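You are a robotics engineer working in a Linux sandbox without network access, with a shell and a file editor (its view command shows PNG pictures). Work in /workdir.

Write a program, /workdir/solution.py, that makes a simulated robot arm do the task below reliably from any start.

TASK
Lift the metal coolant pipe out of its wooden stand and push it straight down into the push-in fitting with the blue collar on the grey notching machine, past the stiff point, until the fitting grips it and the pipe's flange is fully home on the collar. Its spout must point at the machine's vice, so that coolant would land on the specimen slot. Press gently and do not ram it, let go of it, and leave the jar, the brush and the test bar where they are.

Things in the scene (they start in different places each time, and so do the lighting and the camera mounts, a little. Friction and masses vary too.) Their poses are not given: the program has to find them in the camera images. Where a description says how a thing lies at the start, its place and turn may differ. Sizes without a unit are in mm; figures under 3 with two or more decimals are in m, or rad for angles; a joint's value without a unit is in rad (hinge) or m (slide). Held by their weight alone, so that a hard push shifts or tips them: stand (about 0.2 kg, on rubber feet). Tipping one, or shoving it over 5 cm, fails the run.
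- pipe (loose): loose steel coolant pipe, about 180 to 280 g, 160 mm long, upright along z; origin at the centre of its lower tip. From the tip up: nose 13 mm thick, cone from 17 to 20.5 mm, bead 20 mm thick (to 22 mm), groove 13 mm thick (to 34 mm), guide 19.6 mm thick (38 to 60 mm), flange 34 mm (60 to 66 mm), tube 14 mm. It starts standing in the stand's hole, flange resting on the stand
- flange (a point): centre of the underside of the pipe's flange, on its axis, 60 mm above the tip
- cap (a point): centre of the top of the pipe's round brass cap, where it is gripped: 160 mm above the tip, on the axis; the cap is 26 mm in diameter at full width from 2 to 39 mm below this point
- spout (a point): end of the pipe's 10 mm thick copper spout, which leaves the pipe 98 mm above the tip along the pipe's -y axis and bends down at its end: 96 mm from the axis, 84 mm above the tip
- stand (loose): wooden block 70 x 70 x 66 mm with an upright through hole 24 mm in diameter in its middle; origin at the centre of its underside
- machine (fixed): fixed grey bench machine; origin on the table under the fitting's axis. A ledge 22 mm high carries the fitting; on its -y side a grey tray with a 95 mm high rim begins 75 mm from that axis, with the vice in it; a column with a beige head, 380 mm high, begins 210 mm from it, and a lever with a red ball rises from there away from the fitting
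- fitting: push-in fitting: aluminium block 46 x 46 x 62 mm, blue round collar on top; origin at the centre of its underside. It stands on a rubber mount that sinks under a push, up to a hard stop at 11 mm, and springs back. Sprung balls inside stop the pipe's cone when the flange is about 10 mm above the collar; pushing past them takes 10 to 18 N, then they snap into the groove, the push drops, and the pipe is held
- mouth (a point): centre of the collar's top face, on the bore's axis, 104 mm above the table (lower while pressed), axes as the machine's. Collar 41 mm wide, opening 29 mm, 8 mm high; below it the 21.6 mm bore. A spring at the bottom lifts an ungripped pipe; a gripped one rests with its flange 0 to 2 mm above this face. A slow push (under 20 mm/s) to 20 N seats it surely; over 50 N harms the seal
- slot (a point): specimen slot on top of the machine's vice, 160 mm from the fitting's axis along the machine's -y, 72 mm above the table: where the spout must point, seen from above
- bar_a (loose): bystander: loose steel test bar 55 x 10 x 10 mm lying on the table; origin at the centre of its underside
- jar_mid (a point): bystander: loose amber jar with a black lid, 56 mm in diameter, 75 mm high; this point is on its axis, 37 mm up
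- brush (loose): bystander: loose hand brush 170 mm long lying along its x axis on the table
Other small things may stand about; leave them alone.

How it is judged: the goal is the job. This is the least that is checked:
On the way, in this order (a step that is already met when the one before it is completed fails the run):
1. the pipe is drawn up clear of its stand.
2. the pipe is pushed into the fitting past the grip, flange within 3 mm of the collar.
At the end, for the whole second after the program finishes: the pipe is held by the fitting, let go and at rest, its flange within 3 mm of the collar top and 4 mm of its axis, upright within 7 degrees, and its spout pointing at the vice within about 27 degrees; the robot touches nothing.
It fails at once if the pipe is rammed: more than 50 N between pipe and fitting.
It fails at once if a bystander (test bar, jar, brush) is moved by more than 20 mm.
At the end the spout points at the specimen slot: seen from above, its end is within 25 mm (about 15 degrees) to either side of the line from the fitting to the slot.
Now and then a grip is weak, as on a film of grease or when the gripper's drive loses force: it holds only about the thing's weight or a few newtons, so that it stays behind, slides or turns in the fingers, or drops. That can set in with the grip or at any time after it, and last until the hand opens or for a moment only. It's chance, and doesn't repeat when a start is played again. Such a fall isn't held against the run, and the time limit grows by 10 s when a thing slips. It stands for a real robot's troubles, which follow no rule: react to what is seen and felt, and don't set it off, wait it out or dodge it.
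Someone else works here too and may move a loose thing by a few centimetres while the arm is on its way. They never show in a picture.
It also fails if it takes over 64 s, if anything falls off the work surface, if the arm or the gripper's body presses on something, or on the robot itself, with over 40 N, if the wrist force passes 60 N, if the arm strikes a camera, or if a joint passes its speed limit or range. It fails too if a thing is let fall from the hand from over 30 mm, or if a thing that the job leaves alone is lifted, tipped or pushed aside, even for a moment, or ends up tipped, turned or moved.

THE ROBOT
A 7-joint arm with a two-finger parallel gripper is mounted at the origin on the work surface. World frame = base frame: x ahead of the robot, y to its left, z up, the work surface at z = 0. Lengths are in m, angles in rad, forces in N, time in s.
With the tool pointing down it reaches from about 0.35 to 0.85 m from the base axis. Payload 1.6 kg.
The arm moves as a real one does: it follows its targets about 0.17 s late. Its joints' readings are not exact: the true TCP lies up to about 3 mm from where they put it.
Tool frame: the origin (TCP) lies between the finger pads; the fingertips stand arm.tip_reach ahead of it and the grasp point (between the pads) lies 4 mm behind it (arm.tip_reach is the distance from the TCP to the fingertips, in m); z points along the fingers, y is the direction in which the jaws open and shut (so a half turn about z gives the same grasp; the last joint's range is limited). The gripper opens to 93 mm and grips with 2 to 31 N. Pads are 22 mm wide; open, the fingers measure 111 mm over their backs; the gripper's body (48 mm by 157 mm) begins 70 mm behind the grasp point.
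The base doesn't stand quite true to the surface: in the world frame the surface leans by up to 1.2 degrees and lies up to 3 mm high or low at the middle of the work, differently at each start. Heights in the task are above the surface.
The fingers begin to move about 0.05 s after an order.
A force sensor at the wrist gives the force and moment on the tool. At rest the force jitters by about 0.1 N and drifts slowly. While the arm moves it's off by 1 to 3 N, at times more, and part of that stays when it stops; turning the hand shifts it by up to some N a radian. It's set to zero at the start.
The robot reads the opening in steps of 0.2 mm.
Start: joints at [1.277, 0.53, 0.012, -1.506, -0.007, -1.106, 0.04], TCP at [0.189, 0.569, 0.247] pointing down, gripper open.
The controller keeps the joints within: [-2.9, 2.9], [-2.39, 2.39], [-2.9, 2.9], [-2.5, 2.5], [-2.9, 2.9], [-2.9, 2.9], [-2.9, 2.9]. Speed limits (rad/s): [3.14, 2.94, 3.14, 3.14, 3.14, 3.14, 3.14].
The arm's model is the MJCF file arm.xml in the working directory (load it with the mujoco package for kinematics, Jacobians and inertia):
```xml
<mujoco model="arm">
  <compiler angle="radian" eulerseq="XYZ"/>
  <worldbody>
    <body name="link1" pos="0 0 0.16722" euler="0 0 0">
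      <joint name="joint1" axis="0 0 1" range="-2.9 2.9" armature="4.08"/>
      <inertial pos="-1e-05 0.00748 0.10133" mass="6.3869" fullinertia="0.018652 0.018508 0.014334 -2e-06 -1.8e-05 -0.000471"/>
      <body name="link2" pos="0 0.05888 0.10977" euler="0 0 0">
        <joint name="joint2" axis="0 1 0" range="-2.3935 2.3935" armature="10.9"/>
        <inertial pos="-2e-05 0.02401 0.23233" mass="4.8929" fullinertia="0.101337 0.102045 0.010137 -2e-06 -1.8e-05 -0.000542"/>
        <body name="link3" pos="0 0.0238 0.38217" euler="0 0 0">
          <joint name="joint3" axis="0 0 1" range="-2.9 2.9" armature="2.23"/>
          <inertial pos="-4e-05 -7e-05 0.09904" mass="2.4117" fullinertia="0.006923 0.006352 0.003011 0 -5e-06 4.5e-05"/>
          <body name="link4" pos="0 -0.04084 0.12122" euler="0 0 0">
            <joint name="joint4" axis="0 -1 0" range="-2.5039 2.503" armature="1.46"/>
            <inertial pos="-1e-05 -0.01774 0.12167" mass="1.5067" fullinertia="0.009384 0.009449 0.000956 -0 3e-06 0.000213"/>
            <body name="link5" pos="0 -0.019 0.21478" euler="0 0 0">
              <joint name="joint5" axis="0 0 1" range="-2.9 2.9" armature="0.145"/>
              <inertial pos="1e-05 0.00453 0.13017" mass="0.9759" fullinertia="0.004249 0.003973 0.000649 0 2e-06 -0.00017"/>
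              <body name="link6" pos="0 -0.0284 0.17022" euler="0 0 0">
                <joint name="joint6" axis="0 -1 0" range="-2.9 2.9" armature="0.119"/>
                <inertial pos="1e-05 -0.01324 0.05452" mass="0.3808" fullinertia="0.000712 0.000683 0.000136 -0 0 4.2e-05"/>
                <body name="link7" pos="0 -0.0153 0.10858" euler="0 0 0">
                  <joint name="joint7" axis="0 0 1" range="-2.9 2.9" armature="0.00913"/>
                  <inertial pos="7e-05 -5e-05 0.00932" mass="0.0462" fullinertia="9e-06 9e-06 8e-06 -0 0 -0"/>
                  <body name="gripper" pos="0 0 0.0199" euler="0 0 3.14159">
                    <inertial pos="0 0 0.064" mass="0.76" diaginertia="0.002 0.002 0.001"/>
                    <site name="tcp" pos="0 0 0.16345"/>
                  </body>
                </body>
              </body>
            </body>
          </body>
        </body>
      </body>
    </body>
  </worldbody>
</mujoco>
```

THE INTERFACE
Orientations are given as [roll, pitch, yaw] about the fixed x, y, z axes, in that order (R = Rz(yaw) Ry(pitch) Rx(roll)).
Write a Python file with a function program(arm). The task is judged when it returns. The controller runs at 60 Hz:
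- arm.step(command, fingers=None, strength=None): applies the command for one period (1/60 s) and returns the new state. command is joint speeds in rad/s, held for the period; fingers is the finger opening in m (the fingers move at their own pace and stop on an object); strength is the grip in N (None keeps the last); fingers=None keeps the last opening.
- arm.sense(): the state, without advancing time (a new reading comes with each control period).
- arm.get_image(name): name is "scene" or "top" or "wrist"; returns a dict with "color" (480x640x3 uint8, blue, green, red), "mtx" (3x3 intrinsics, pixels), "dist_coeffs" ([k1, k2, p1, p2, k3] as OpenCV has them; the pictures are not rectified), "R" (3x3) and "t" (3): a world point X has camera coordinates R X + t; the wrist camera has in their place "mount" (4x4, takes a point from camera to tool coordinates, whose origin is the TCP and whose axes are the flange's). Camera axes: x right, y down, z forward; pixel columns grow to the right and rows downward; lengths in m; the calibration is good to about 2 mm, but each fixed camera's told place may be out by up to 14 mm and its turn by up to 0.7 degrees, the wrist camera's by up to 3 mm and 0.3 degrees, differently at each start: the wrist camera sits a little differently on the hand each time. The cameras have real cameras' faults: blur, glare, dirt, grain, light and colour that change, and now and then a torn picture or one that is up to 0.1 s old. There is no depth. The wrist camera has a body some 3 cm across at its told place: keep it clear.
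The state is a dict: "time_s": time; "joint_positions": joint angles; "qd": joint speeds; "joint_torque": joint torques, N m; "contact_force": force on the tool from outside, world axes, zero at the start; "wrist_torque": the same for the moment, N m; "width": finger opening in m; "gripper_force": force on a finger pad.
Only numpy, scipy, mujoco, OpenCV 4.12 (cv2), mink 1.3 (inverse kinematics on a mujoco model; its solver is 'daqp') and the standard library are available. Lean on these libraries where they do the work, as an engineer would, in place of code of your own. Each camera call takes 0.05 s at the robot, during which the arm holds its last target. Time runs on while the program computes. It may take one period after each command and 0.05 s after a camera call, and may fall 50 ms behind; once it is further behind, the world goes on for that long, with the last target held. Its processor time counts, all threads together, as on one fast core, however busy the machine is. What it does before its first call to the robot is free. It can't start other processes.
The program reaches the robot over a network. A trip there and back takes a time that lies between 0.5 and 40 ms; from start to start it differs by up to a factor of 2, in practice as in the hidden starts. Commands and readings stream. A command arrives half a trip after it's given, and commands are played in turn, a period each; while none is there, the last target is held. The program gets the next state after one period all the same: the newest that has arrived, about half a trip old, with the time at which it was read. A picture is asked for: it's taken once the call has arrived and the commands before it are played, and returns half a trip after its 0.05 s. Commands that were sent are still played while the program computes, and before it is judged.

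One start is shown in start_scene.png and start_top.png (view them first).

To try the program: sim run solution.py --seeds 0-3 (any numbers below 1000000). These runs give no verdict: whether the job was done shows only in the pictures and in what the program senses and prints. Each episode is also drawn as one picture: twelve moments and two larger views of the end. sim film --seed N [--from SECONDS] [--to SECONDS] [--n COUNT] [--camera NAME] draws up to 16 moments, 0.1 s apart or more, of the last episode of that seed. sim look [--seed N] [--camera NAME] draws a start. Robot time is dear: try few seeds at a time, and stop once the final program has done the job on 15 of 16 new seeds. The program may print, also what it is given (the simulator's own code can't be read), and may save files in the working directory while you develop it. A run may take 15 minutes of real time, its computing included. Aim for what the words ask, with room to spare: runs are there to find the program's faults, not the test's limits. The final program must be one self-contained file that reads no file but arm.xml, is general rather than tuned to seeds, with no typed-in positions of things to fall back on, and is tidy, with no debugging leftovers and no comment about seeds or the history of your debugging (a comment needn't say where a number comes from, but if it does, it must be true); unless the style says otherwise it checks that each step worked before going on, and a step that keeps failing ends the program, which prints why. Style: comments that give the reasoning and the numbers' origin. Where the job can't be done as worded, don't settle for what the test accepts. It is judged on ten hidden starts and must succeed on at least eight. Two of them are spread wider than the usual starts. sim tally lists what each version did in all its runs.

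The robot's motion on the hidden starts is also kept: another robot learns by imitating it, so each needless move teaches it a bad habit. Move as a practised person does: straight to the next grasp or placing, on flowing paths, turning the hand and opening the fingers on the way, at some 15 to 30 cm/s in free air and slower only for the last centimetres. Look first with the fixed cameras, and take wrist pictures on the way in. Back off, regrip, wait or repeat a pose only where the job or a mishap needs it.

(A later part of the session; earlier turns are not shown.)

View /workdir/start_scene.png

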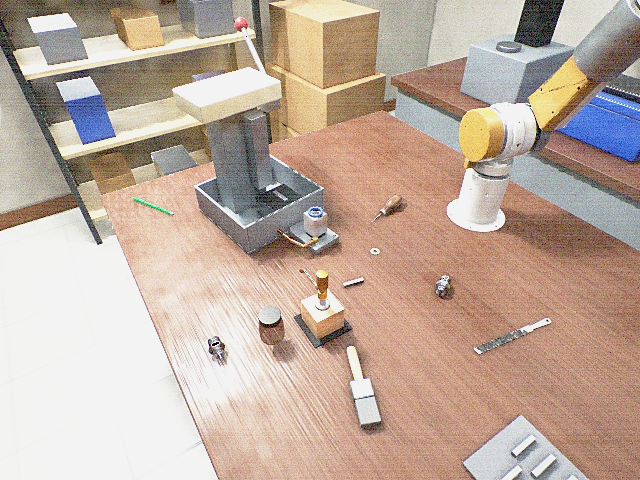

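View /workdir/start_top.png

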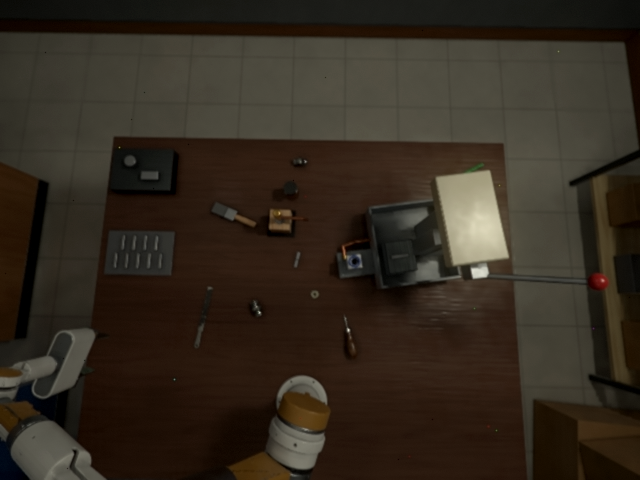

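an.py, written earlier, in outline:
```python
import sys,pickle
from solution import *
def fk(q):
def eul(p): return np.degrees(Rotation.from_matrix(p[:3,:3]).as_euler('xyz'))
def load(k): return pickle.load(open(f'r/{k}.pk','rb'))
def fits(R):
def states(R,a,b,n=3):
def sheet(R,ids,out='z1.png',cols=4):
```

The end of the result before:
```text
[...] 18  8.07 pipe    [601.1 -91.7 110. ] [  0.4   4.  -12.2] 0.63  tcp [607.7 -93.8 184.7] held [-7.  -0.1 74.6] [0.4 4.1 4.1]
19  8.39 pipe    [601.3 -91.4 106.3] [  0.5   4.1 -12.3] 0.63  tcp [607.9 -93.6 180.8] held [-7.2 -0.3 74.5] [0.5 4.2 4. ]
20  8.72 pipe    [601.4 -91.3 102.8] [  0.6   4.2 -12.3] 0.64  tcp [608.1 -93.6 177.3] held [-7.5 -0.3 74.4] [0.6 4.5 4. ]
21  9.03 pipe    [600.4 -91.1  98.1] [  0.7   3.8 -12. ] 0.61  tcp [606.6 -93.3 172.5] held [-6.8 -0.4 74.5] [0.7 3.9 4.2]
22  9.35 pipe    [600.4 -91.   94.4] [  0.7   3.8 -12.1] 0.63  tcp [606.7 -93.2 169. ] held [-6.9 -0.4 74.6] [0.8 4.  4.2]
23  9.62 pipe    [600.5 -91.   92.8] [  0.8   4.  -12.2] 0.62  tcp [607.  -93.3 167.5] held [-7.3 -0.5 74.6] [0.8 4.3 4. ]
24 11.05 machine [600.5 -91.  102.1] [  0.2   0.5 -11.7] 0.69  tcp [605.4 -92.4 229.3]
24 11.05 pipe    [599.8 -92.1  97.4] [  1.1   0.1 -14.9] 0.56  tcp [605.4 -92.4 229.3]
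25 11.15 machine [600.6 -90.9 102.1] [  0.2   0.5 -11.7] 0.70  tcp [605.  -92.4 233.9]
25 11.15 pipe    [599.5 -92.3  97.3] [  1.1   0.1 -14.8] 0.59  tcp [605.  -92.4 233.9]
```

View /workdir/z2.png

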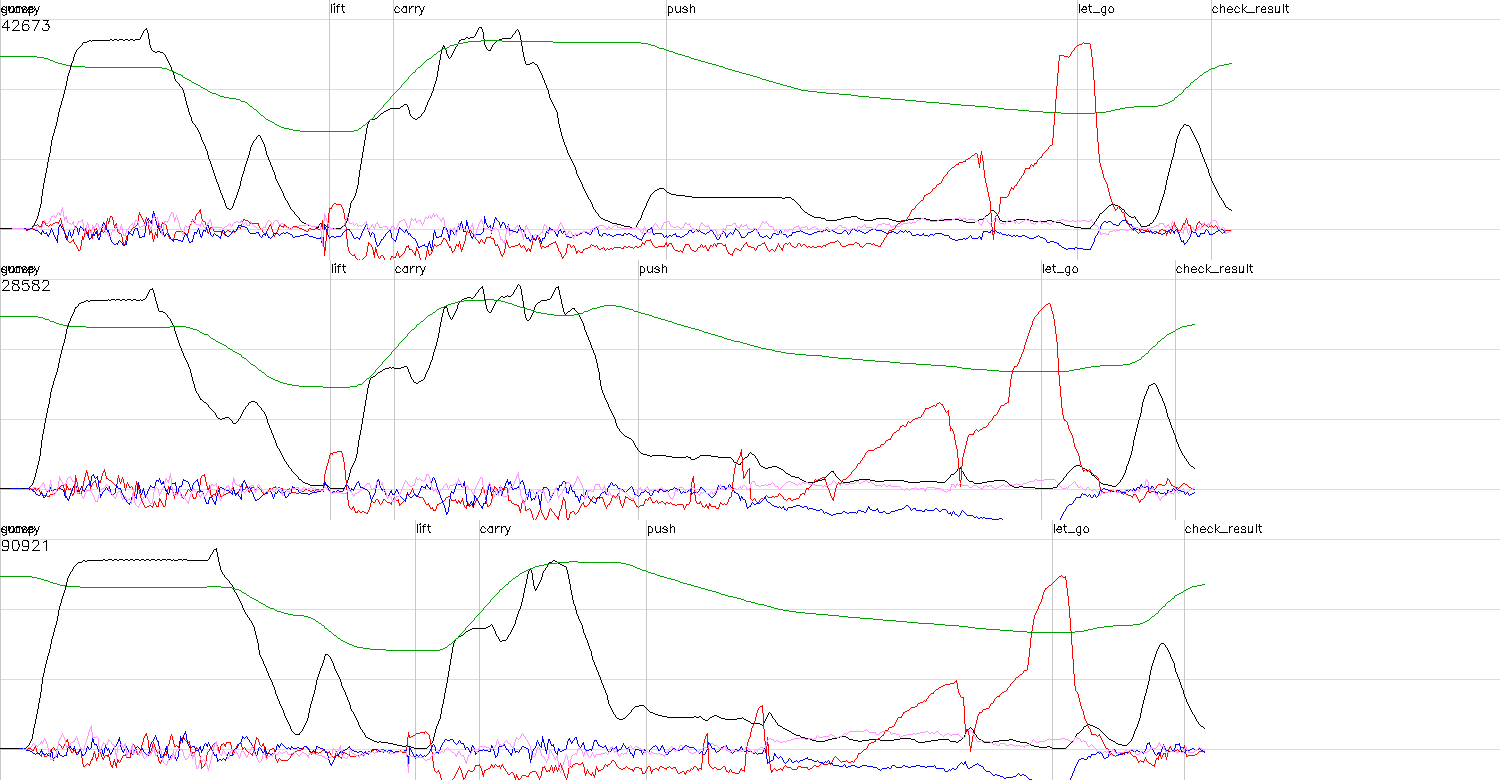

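```bash
cd /workdir; python an.py "sheet(load('28582'),[6,7,8,9,10,11,12,13,14,15,18,24]);sheet(load('42673'),[2,4,6,7,8,9,12,14,16,22,24,27],'z2.png');fits(load('90921'))"
```

View /workdir/z1.png

View /workdir/z2.png

```text
 2  2.00 stand   [510.2 161.8  63.3] [-1.2  0.2 69.9] 0.56  tcp [437.5 257.9 231.4]
 2  2.00 pipe    [509.5 163.3  63.3] [  0.1   0.2 -29.7] 0.37  tcp [437.5 257.9 231.4]
 3  2.36 stand   [514.2 157.3  63. ] [ 0.1  0.5 68.5] 0.61  tcp [488.8 191.3 220. ]
 3  2.36 pipe    [515.1 156.9  62.9] [ -0.5  -0.2 -32.9] 0.43  tcp [488.8 191.3 220. ]
 4  2.67 stand   [510.3 164.   65.4] [-1.  -1.  70.4] 0.60  tcp [506.5 167.4 194.9]
 4  2.67 pipe    [510.  163.4  65.4] [  0.2  -0.7 -30.2] 0.33  tcp [506.5 167.4 194.9]
 5  3.02 stand   [509.8 164.1  64.2] [-1.  -0.9 70.4] 0.58  tcp [510.6 164.4 180.2]
 5  3.02 pipe    [508.5 164.2  64.2] [  0.7  -0.3 -28.6] 0.45  tcp [510.6 164.4 180.2]
 6  3.34 stand   [509.7 164.1  64.2] [-1.  -0.9 70.6] 0.59  tcp [509.2 163.7 147.5]
 6  3.34 pipe    [508.2 164.4  64.1] [  0.8  -0.1 -28.5] 0.50  tcp [509.2 163.7 147.5]
 7  3.88 pipe    [507.5 166.2  64.2] [  0.1   0.8 -27.7] 0.53  tcp [509.2 163.8 140.2] held [-2.8 -1.2 76. ] [0.1 0.9 1. ]
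 8  4.22 pipe    [505.2 165.8  70.7] [ -0.    0.8 -27.8] 0.53  tcp [507.2 163.7 146.8] held [-2.5 -1.2 76.1] [0.2 0.6 0.8]
 9  4.58 pipe    [506.9 166.7 126.7] [  0.2   0.8 -27.3] 0.43  tcp [508.7 164.4 202.9] held [-2.8 -1.1 76.2] [0.1 0.9 1.2]
10  4.93 pipe    [512.1 139.9 176.3] [  0.3   0.6 -20.6] 0.48  tcp [514.  137.7 252.7] held [-2.8 -1.1 76.5] [0.2 0.8 1.4]
11  5.28 pipe    [527.4  54.5 189.9] [  0.3   0.6 -10.6] 0.45  tcp [529.6  52.7 266.4] held [-2.8 -1.2 76.5] [0.2 0.8 1.3]
11  5.28 machine [537.3 -29.3 103.3] [ 0.3 -1.2  2.3] 0.75  tcp [529.6  52.7 266.4]
12  5.63 pipe    [536.7 -10.2 189.8] [ 0.4  0.7 -1.5] 0.46  tcp [539.3 -11.8 266.5] held [-2.9 -1.4 76.6] [0.3 0.8 0.9]
12  5.63 machine [536.6 -28.4 103.4] [-0.4 -0.8  2.7] 0.76  tcp [539.3 -11.8 266.5]
13  5.98 pipe    [539.2 -26.7 182.5] [0.5 0.4 2.1] 0.50  tcp [541.6 -28.3 259.3] held [-2.7 -1.7 76.9] [0.5 0.7 0.8]
13  5.98 machine [536.1 -28.8  99.9] [-0.6 -0.7  3.1] 0.81  tcp [541.6 -28.3 259.3]
14  7.53 pipe    [535.4 -28.8 118. ] [0.7 2.  2.5] 0.54  tcp [539.8 -30.6 194.5] held [-4.4 -1.9 76.5] [0.6 1.9 0.6]
15  7.85 pipe    [535.4 -28.7 114.1] [0.8 2.1 2.5] 0.56  tcp [540.1 -30.7 190.4] held [-4.7 -2.2 76.3] [0.8 2.2 0.6]
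16  8.17 pipe    [535.2 -28.6 109.7] [0.9 2.3 2.5] 0.57  tcp [540.2 -30.8 186. ] held [-5.  -2.4 76.2] [0.9 2.4 0.6]
17  8.49 pipe    [535.4 -28.1 105.4] [1.  2.3 2.4] 0.55  tcp [540.4 -30.3 181.7] held [-5.1 -2.4 76.2] [1.  2.4 0.5]
18  8.81 pipe    [535.5 -28.1 101.8] [1.  2.4 2.4] 0.57  tcp [540.6 -30.2 177.9] held [-5.4 -2.4 76.2] [1.1 2.7 0.5]
19  9.12 pipe    [534.3 -27.8  96.8] [1.1 2.4 2.4] 0.58  tcp [539.5 -29.9 173.2] held [-5.3 -2.5 76.4] [1.2 2.5 0.5]
20  9.44 pipe    [535.  -27.6  92.9] [1.1 1.9 2.4] 0.57  tcp [539.5 -29.8 169.2] held [-4.7 -2.4 76.4] [1.2 2.1 0.5]
21  9.72 pipe    [535.4 -27.6  90.4] [1.1 1.8 2.4] 0.56  tcp [539.8 -29.8 166.8] held [-4.7 -2.5 76.4] [1.2 2.1 0.5]
22 11.14 machine [536.9 -28.1 102.8] [-0.2 -0.6  2.5] 0.79  tcp [538.6 -29.  229.1]
22 11.14 pipe    [535.7 -28.1  99.5] [0.2 0.4 0.6] 0.36  tcp [538.6 -29.  229.1]
23 11.24 machine [537.  -27.8 103.3] [-0.5 -0.5  2.6] 0.77  tcp [538.3 -29.  233.9]
23 11.24 pipe    [536.1 -27.7 100.6] [0.4 0.4 0. ] 0.36  tcp [538.3 -29.  233.9]
```

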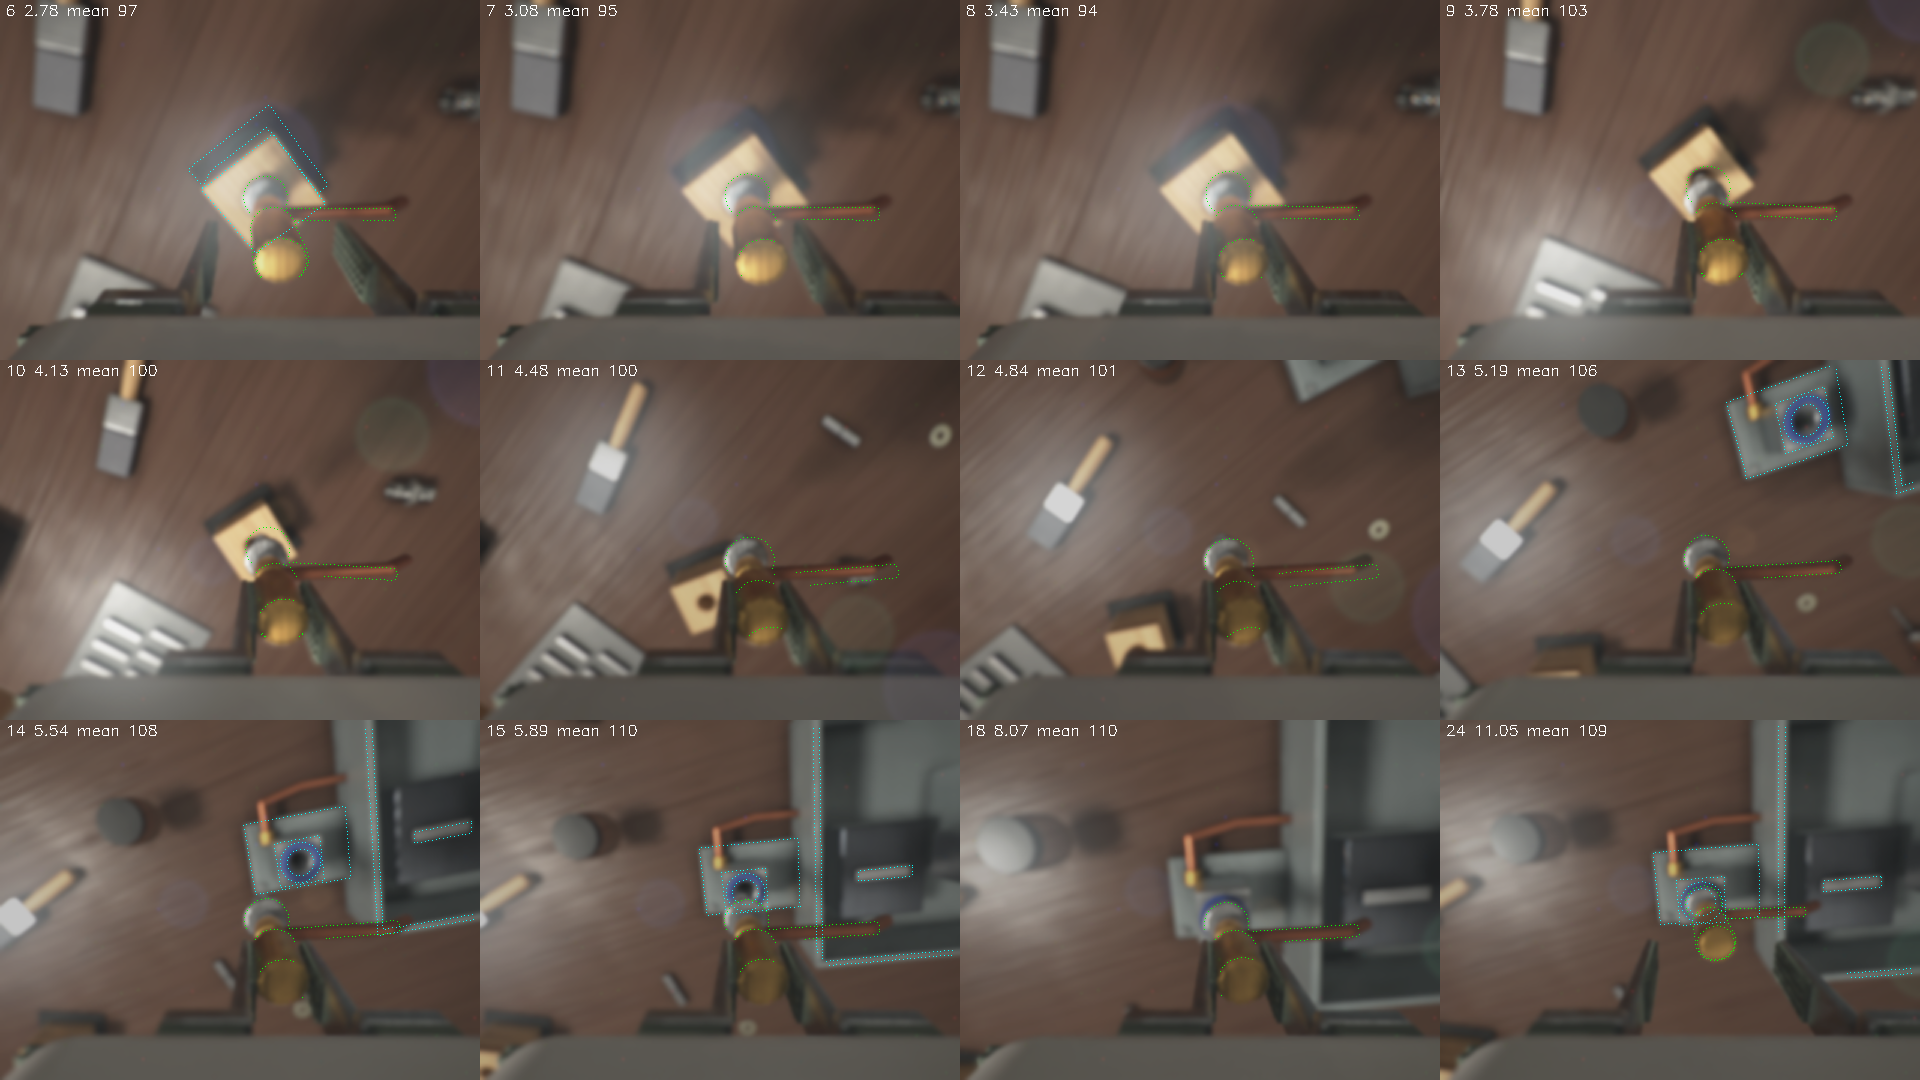

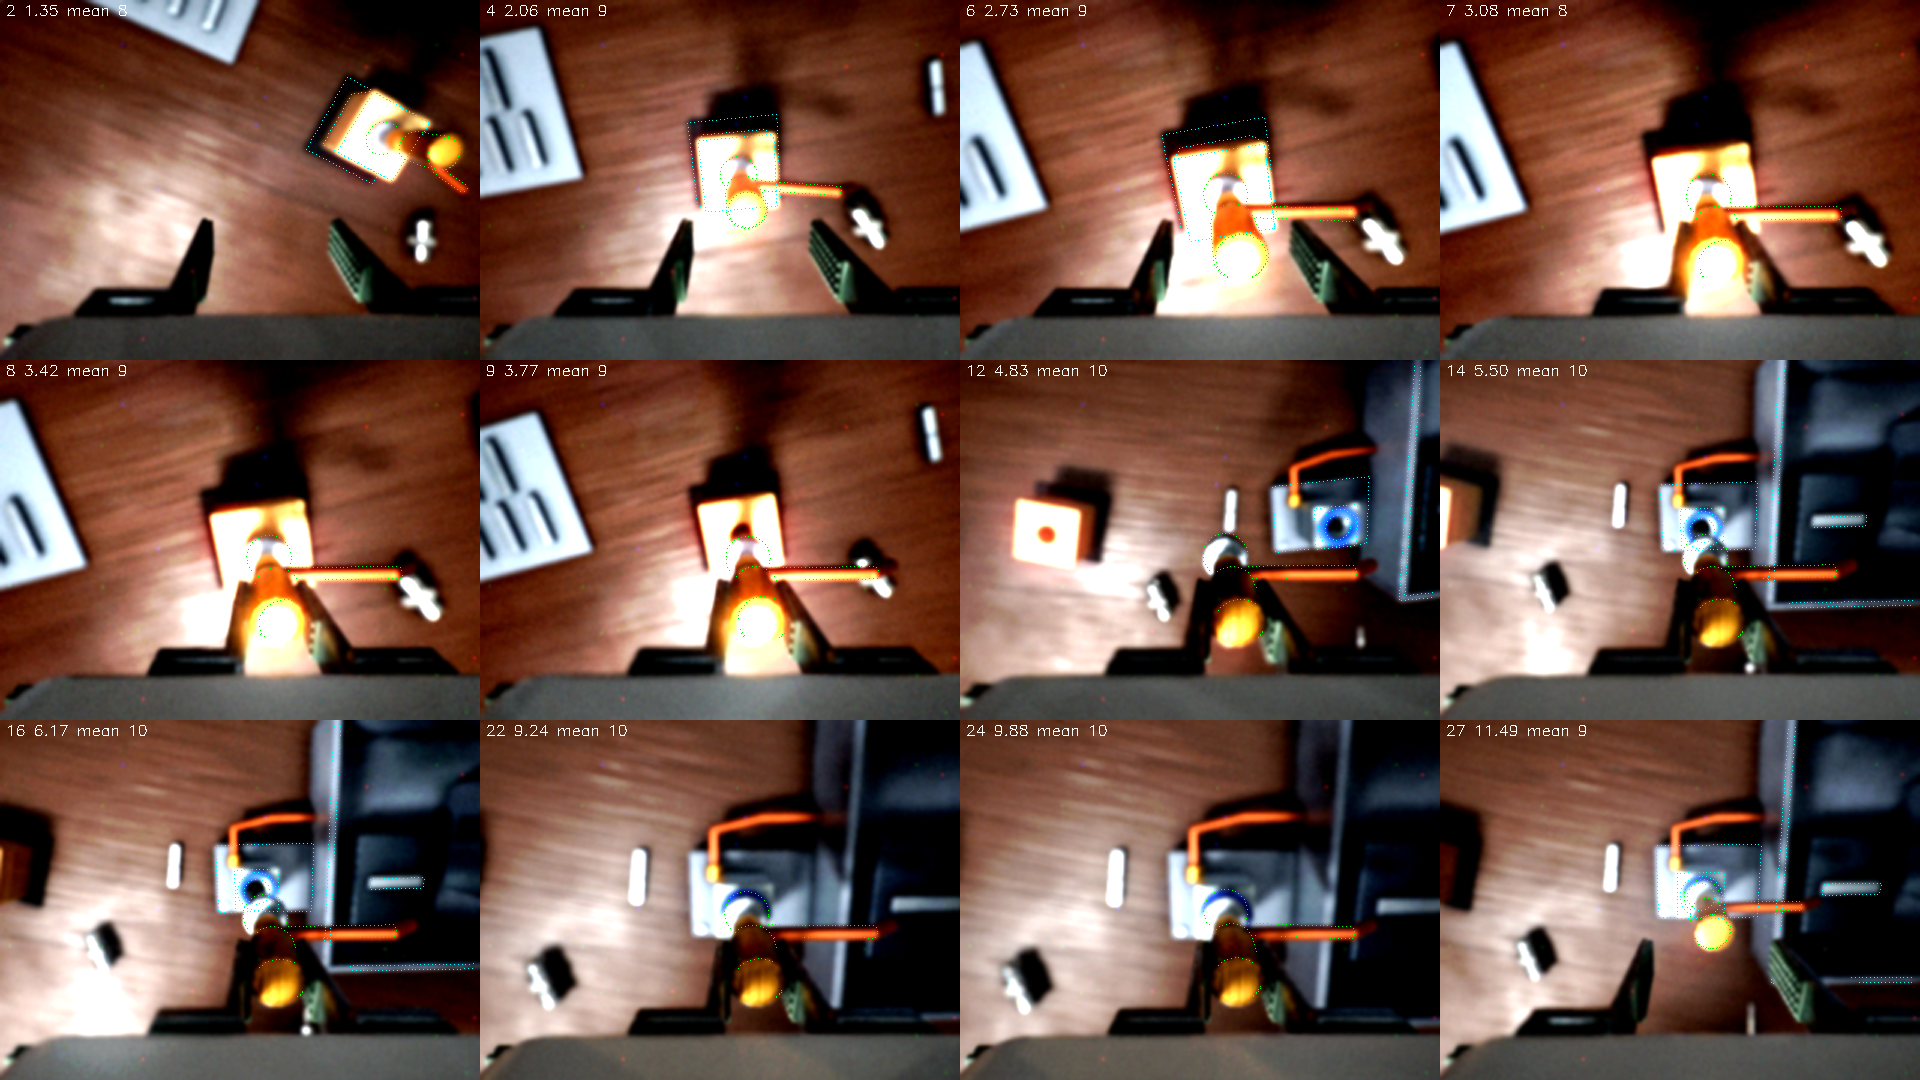

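```bash
cd /workdir; python an.py "states(load('90921'),5.7,7.9,4);print();states(load('28582'),5.7,7.7,4);print();states(load('42673'),5.7,8.2,6);print();states(load('42673'),2.7,3.6,2)"; sim film --seed 0 --from 3.2 --to 4.9 --n 12 --camera wrist
```

```text
5.73 [540.4 -22.9 266.3] [540.7 -29.6 259.8] [ 0.  -0.6 -1.8] [-0.4 -0.3 -0. ] 25.2 31.0
5.80 [541.  -25.6 265.4] [540.7 -30.1 256.5] [ 0.  -0.7 -2.9] [-0.2  0.  -0. ] 25.2 31.0
5.87 [541.8 -27.3 263.2] [540.7 -30.4 253.1] [ 0.2  0.1 -2.7] [-0.  -0.4  0.1] 25.2 31.0
5.93 [541.7 -28.3 259.6] [540.8 -30.5 248.6] [-0.   0.4 -2.6] [-0.  -0.1 -0.1] 25.2 31.0
6.03 [541.2 -29.1 253.6] [540.3 -30.7 244.8] [-0.4 -0.3 -3.1] [ 0.1 -0.   0.1] 25.2 31.0
6.10 [540.9 -29.5 250.1] [540.2 -30.8 241.8] [ 0.3 -0.6 -2.9] [ 0.1 -0.1 -0. ] 25.2 31.0
6.17 [540.8 -29.9 246.8] [540.1 -30.8 238.8] [-0.  -0.8 -2.5] [-0.  -0.2 -0.1] 25.2 31.0
6.23 [540.6 -30.2 243.8] [540.1 -30.8 235.8] [-0.8 -0.5 -2.7] [ 0.  -0.1 -0. ] 25.2 31.0
6.30 [540.5 -30.5 240.8] [540.1 -30.8 232.8] [-0.  -0.3 -2.6] [ 0.1 -0.1  0. ] 25.2 31.0
6.37 [540.5 -30.6 237.8] [540.1 -30.8 229.8] [-0.1  0.3 -3.2] [-0.  -0.  -0.1] 25.2 31.0
6.43 [540.5 -30.7 234.8] [540.1 -30.8 226.8] [ 0.3 -0.6 -3.2] [0.  0.  0.1] 25.2 31.0
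6.50 [540.5 -30.7 231.8] [540.1 -30.8 223.8] [-0.2 -0.4 -2.6] [ 0.2 -0.1 -0.1] 25.2 31.0
6.57 [540.4 -30.8 228.8] [540.1 -30.8 220.8] [-0.8  0.2  0.4] [0.2 0.7 0.1] 25.2 31.0
6.63 [540.7 -30.8 226. ] [540.1 -30.8 218.5] [ 0.6  0.9 -2.5] [ 0.7  0.7 -0. ] 25.2 31.0
6.70 [540.4 -30.8 222.9] [540.1 -30.8 215.5] [-0.4  0.4 -2.9] [0.4 0.4 0. ] 25.2 31.0
6.77 [540.2 -30.8 220. ] [540.1 -30.8 212.5] [ 0.4  0.4 -2.6] [ 0.2  0.3 -0. ] 25.2 31.0
6.83 [540.3 -30.8 217.2] [540.1 -30.8 209.5] [-0.6 -0.2 -3.3] [ 0.5  0.4 -0.1] 25.2 31.0
6.90 [540.4 -30.8 214.3] [540.1 -30.8 206.5] [-0.1 -0.2 -3.4] [ 0.3  0.4 -0.1] 25.2 31.0
6.97 [540.4 -30.9 211.4] [540.1 -30.8 203.5] [-0.2  0.3  0.1] [ 0.4  0.8 -0.1] 25.2 31.0
7.03 [540.8 -30.9 208.9] [540.1 -30.8 201.1] [-0.7 -0.5  3.4] [ 1.2  1.9 -0. ] 25.2 31.0
7.10 [541.1 -31.  206.5] [540.1 -30.8 199.9] [-0.7  0.2  6.1] [ 1.8  2.9 -0.1] 25.2 31.0
7.17 [540.7 -30.8 204. ] [540.1 -30.8 198.6] [-2.1  1.2  1.7] [ 5.7  6.7 -0.1] 25.2 31.0
7.23 [539.5 -30.6 201.1] [540.  -30.8 195.9] [-0.7  1.  -2.8] [ 5.   4.2 -0. ] 25.2 31.0
7.30 [539.3 -30.6 198.8] [540.  -30.8 194.7] [-1.4  1.  -3.1] [ 5.   3.9 -0.1] 25.2 31.0
7.37 [539.6 -30.6 197. ] [540.  -30.8 193.5] [-1.4  1.3 -2.6] [5.2 4.5 0.1] 25.2 31.0
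7.43 [539.7 -30.6 195.5] [540.  -30.7 192.4] [-1.6  1.5 -3. ] [ 5.6  4.8 -0.3] 25.2 31.0
7.53 [539.9 -30.6 193.8] [0. 0. 0.] [-1.1  1.4 -2.7] [ 6.1  5.2 -0. ] 25.2 31.0
7.60 [539.9 -30.7 192.9] [539.9 -30.7 190.4] [-1.8  1.5 -2.3] [6.5 5.2 0.1] 25.2 31.0
7.67 [540.  -30.7 192.2] [539.9 -30.6 189.3] [-1.9  1.6 -2.1] [ 7.2  5.4 -0.2] 25.2 31.1
7.73 [540.1 -30.7 191.4] [539.9 -30.6 188.1] [-1.7  1.8 -2. ] [ 7.3  5.8 -0. ] 25.2 31.1
7.80 [540.1 -30.7 190.4] [539.8 -30.5 187. ] [-2.4  1.7 -1. ] [ 8.   6.3 -0. ] 25.2 31.1
7.90 [539.9 -30.7 188.7] [539.8 -30.5 186.2] [-2.7  2.1 -1.7] [8.1 6.7 0.1] 25.2 31.1

5.76 [601.7 -80.6 261.4] [606.1 -90.9 254.2] [ 0.6 -1.5 -1.1] [-0.2 -0.4 -0.1] 25.2 31.0
5.83 [603.6 -85.2 259.1] [607.  -92.7 250.3] [-0.3 -0.4 -1.8] [-0.2  0.1 -0.2] 25.2 31.0
5.92 [605.8 -89.6 254.1] [607.6 -93.4 245.9] [-0.7 -1.3 -1.7] [-0.1 -0.1 -0.1] 25.2 31.0
5.99 [606.8 -91.2 250.9] [607.9 -93.6 242.8] [-0.5 -0.2 -2.4] [0.1 0.3 0. ] 25.2 31.0
6.06 [608.1 -92.1 248. ] [608.  -93.7 239.8] [-0.6 -0.4 -1.2] [ 0.  -0.2 -0.1] 25.2 31.0
6.12 [608.5 -92.5 244.9] [608.  -93.7 236.8] [-0.1 -0.2 -1.7] [ 0.1 -0.2 -0.1] 25.2 31.0
6.19 [608.5 -92.7 241.7] [608.  -93.7 233.8] [-0.4 -0.2 -2. ] [ 0.1 -0.   0.1] 25.2 31.0
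6.26 [608.4 -93.  238.6] [608.  -93.7 230.8] [-0.  -1.3 -1.9] [ 0.2  0.  -0. ] 25.2 31.0
6.33 [608.4 -93.3 235.5] [608.  -93.7 227.8] [-0.  -0.3 -2.2] [ 0.1 -0.1  0. ] 25.2 31.0
6.39 [608.4 -93.4 232.5] [608.  -93.7 224.8] [-0.5 -0.1 -2.9] [ 0.2  0.1 -0.2] 25.2 31.0
6.46 [608.4 -93.6 229.5] [608.  -93.7 221.8] [-0.8  0.2  0.7] [ 0.3  0.3 -0.2] 25.2 31.0
6.53 [608.4 -93.7 226.6] [608.  -93.7 218.8] [-0.3 -0.9 -2.1] [ 0.4  0.9 -0.1] 25.2 31.0
6.59 [608.2 -93.7 223.4] [608.  -93.7 215.8] [-0.6 -0.6 -2.3] [ 0.4  0.7 -0.1] 25.2 31.0
6.66 [608.2 -93.7 220.2] [608.  -93.7 212.8] [-1.  -0.7 -2.5] [ 0.3  0.4 -0. ] 25.2 31.0
6.72 [608.2 -93.8 217.2] [608.  -93.7 209.8] [ 0.1  0.6 -1.9] [0.3 0.8 0.1] 25.2 31.0
6.79 [608.2 -93.8 214.2] [608.  -93.7 206.8] [ 0.2  0.2 -2. ] [0.3 1.1 0. ] 25.2 31.0
6.86 [608.3 -93.9 211.4] [608.  -93.7 203.8] [-0.5  0.1  2.6] [0.6 1.8 0. ] 25.2 31.0
6.92 [608.7 -94.  209. ] [608.  -93.7 201.8] [-1.1  0.1  5.6] [ 1.4  2.6 -0.1] 25.2 31.0
6.99 [608.1 -93.9 206.2] [608.  -93.7 200.5] [-2.5 -0.2  2.9] [2.1 6.8 0. ] 25.2 31.0
7.06 [607.4 -93.8 203. ] [608.  -93.7 198.3] [-2.1  0.5 -1.8] [ 2.3  5.1 -0. ] 25.2 31.0
7.12 [607.3 -93.8 200.6] [607.9 -93.7 195.3] [-1.5  0.5 -1.5] [ 2.3  4.9 -0.1] 25.2 31.0
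7.19 [607.6 -93.9 198.6] [607.9 -93.6 193.8] [-2.1  0.7 -1.1] [ 2.5  5.7 -0.1] 25.2 31.0
7.26 [607.7 -93.9 196.5] [607.9 -93.6 192.7] [-2.7  0.4 -1.1] [ 2.7  5.9 -0.1] 25.2 31.0
7.33 [607.7 -93.8 194.7] [607.8 -93.6 191.5] [-3.   0.6 -1.6] [ 2.6  5.9 -0. ] 25.2 31.0
7.39 [607.7 -93.8 193.2] [607.7 -93.5 190.4] [-2.6  1.  -1.7] [ 2.8  6.1 -0.1] 25.2 31.0
7.49 [607.8 -93.8 191.7] [607.7 -93.5 189.5] [-2.6  0.9 -0.6] [ 2.6  6.5 -0. ] 25.2 31.0
7.56 [607.8 -93.9 191.1] [607.6 -93.4 188.4] [-2.8  0.6  0.3] [ 2.8  7.  -0.2] 25.2 31.0
7.62 [607.9 -93.9 190.4] [607.5 -93.4 187.3] [-3.1  0.5  1.2] [ 2.9  7.5 -0.1] 25.2 31.0
7.69 [608.  -93.9 189.6] [607.4 -93.3 186.1] [-3.5  0.5  1.6] [3.  7.9 0. ] 25.2 31.0

5.75 [454.9 -25.8 266. ] [454.9 -26.7 265.4] [-0.7  0.6 -2.7] [0.3 0.2 0.1] 25.3 30.7
5.88 [455.1 -26.3 266. ] [454.3 -25.1 263.6] [-0.8  0.  -2.6] [0.2 0.2 0.1] 25.3 30.7
5.98 [455.5 -26.3 265.6] [453.5 -23.3 258.6] [-1.7 -0.5 -2.4] [-0.1  0.2  0.1] 25.3 30.7
6.08 [455.1 -25.1 262.5] [453.3 -22.7 253.6] [ 0.3 -0.3 -1.9] [0.1 0.2 0.2] 25.3 30.7
6.22 [453.7 -23.6 255.4] [453.2 -22.4 246.9] [-1.   0.9 -1.9] [0.1 0.3 0.1] 25.3 30.7
6.32 [453.5 -23.1 250.5] [453.2 -22.3 242.4] [-1.1  0.3 -3.1] [0.2 0.2 0.1] 25.3 30.7
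6.42 [453.5 -22.7 245.7] [453.2 -22.3 237.9] [-0.7  0.6 -2.2] [0.1 0.2 0. ] 25.3 30.7
6.52 [453.5 -22.5 241.2] [453.2 -22.3 233.4] [-0.4 -0.3 -2.6] [ 0.1  0.2 -0.1] 25.3 30.7
6.62 [453.6 -22.4 236.7] [453.2 -22.3 228.9] [-0.6  0.5 -3. ] [0.  0.3 0.1] 25.3 30.7
6.72 [453.6 -22.4 232.2] [453.2 -22.3 224.4] [-1.3 -0.9 -2.1] [0.2 0.3 0.1] 25.3 30.7
6.82 [453.6 -22.4 227.7] [453.2 -22.3 219.9] [-0.5  0.5 -3.6] [0.2 0.1 0. ] 25.3 30.7
6.92 [453.6 -22.3 223.2] [453.2 -22.3 215.4] [-1.2  0.6 -3. ] [ 0.1  0.3 -0.2] 25.3 30.7
7.02 [453.6 -22.3 218.7] [453.2 -22.3 210.9] [-0.4 -0.1 -2.6] [0.  0.2 0. ] 25.3 30.7
7.12 [453.6 -22.3 214.2] [453.2 -22.3 206.4] [-1.3  1.  -2.1] [ 0.2  0.3 -0. ] 25.3 30.7
7.22 [453.6 -22.3 209.7] [453.2 -22.3 201.9] [-0.6  0.2 -3. ] [ 0.   0.2 -0. ] 25.3 30.7
7.32 [453.8 -22.3 205.3] [453.2 -22.3 197.6] [-0.8 -0.5 -2.3] [ 0.1 -0.7  0.2] 25.3 30.7
7.42 [453.6 -22.3 200.9] [453.2 -22.3 195.8] [-0.5  0.2 -2.6] [ 0.8 -0.6 -0. ] 25.3 30.7
7.52 [453.5 -22.3 197.7] [453.2 -22.3 194.1] [-0.7  0.3 -2.3] [ 0.4 -0.8  0.1] 25.3 30.7
7.65 [453.6 -22.3 195.2] [0. 0. 0.] [-0.4 -0.2 -2.5] [ 0.5 -0.4 -0.1] 25.3 30.7
7.75 [453.6 -22.3 193.9] [453.2 -22.3 191. ] [-0.3 -0.3 -2. ] [ 0.4 -0.4 -0.1] 25.3 30.7
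7.85 [453.7 -22.3 192.6] [453.2 -22.3 189.3] [-0.7  0.5 -2.4] [ 0.4 -0.   0.1] 25.3 30.7
7.98 [453.6 -22.3 190.4] [453.2 -22.3 187.9] [-0.2 -0.1 -2. ] [ 0.2 -0.4 -0. ] 25.3 30.7
8.08 [453.6 -22.3 188.9] [453.2 -22.3 186.2] [-0.4  0.2 -2.1] [ 0.4 -0.3  0.2] 25.3 30.7
8.18 [453.6 -22.3 187.6] [453.2 -22.3 184.5] [-0.2  0.1 -2.4] [ 0.3 -0.2 -0.2] 25.3 30.7

2.74 [405.1 308.4 141.1] [404.9 308.5 138.1] [-1.2  0.2  0.3] [ 0.   0.2 -0.1] 64.1 0.0
2.77 [405.1 308.5 140.4] [404.9 308.5 138. ] [-1.1  0.4  0.1] [ 0.  0. -0.] 64.1 0.0
2.81 [405.2 308.6 140. ] [404.9 308.5 137.9] [-1.   0.5  0. ] [-0.1  0.  -0. ] 64.1 0.0
2.84 [405.3 308.6 139.7] [404.8 308.6 137.9] [-0.8  0.5 -0.2] [-0.1  0.   0. ] 64.1 0.0
2.88 [405.3 308.7 139.5] [404.8 308.6 137.8] [-0.9  0.7 -0.2] [ 0.  -0.1 -0. ] 60.5 0.0
2.91 [405.4 308.8 139.3] [404.8 308.6 137.8] [-1.1  0.3 -0.1] [ 0.1  0.1 -0. ] 53.9 0.0
2.94 [405.4 308.8 139.3] [404.8 308.6 137.8] [-1.2  0.4  0. ] [0.  0.2 0. ] 45.5 0.0
2.98 [405.4 308.9 139.2] [404.8 308.6 137.8] [-1.3  0.4 -0.1] [-0.1 -0.  -0.1] 36.3 0.0
3.01 [405.3 308.7 139.1] [404.8 308.6 137.8] [-2.2 -2.4  1.2] [-3.8  1.1 -0. ] 26.7 0.7
3.08 [405.4 308.9 138.9] [0. 0. 0.] [-1.4  0.1  2.9] [-0.5  0.4 -0. ] 25.3 30.7
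3.11 [405.4 308.9 138.9] [404.8 308.6 138.3] [-1.1 -0.1  3.5] [-0.5  0.2 -0. ] 25.3 30.7
3.14 [405.4 308.9 138.9] [404.8 308.6 139.6] [-1.1 -0.   3.5] [-0.4  0.2  0. ] 25.3 30.7
3.17 [405.4 308.9 138.9] [404.8 308.6 141.6] [-1.1 -0.   3.5] [-0.5  0.1  0. ] 25.3 30.7
3.21 [405.4 308.9 138.9] [404.8 308.6 144.3] [-0.5  0.4  2.6] [ 0.6 -0.6  0. ] 25.3 30.7
3.24 [405.2 308.8 139. ] [404.8 308.6 147.7] [-0.   1.9 -2.3] [ 2.9 -1.9  0. ] 25.3 30.7
3.27 [404.6 308.3 139.4] [404.8 308.6 151.8] [-0.4  0.8 -3.5] [ 0.5 -0.   0.1] 25.3 30.7
3.31 [403.8 307.8 140.4] [404.8 308.6 156.7] [-1.4  0.6 -3.7] [-0.1  0.5  0.2] 25.3 30.7
3.34 [403.5 307.6 142.1] [404.8 308.6 162.3] [-1.4  0.3 -4.6] [ 0.9 -1.2 -0. ] 25.3 30.7
3.38 [403.5 307.6 144.8] [404.8 308.6 172.2] [-0.7  0.4 -4.6] [ 1.1 -1.3  0. ] 25.3 30.7
3.44 [403.7 307.8 153.3] [404.8 308.6 177.1] [-0.2 -0.3 -1.9] [ 0.4 -0.8 -0.1] 25.3 30.7
3.48 [404.1 308.2 158.5] [404.8 308.6 184.9] [-0.5  0.6 -2.6] [0.1 0.3 0.2] 25.3 30.7
3.51 [404.5 308.5 163.7] [404.8 308.6 190.6] [-1.7  0.6 -2.7] [ 0.5 -0.3 -0. ] 25.3 30.7
3.54 [404.6 308.6 169. ] [404.8 308.6 196.3] [-2.2  0.2 -4.2] [ 0.4  0.1 -0.1] 25.3 30.7
3.58 [404.6 308.5 174.5] [404.8 308.6 201.9] [-1.3  0.3 -3.9] [ 0.1  0.1 -0. ] 25.3 30.7
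picture: /workdir/pics/part_0_0.png
```

View /workdir/pics/part_0_0.png

```bash
cd /workdir; cat > zz.py <<'E'
from an import *
A=[]
for k,ids in(('90921',(6,7,10,13)),('28582',(6,7,12,15)),('42673',(6,7,11,16))):
    R=load(k); row=[]
    for i in ids:
        c=R['views'][i]['shot']['color']; c=cv2.medianBlur(c,3)[195:400,295:560].astype(np.float32); c=(c/np.percentile(c,99.5))**0.8*255
        row.append(cv2.resize(np.clip(c,0,255).astype(np.uint8),None,fx=1.9,fy=1.9,interpolation=cv2.INTER_CUBIC))
    A.append(np.hstack(row))
cv2.imwrite('z1.png',np.vstack(A))
E
python zz.py
```

View /workdir/z1.png

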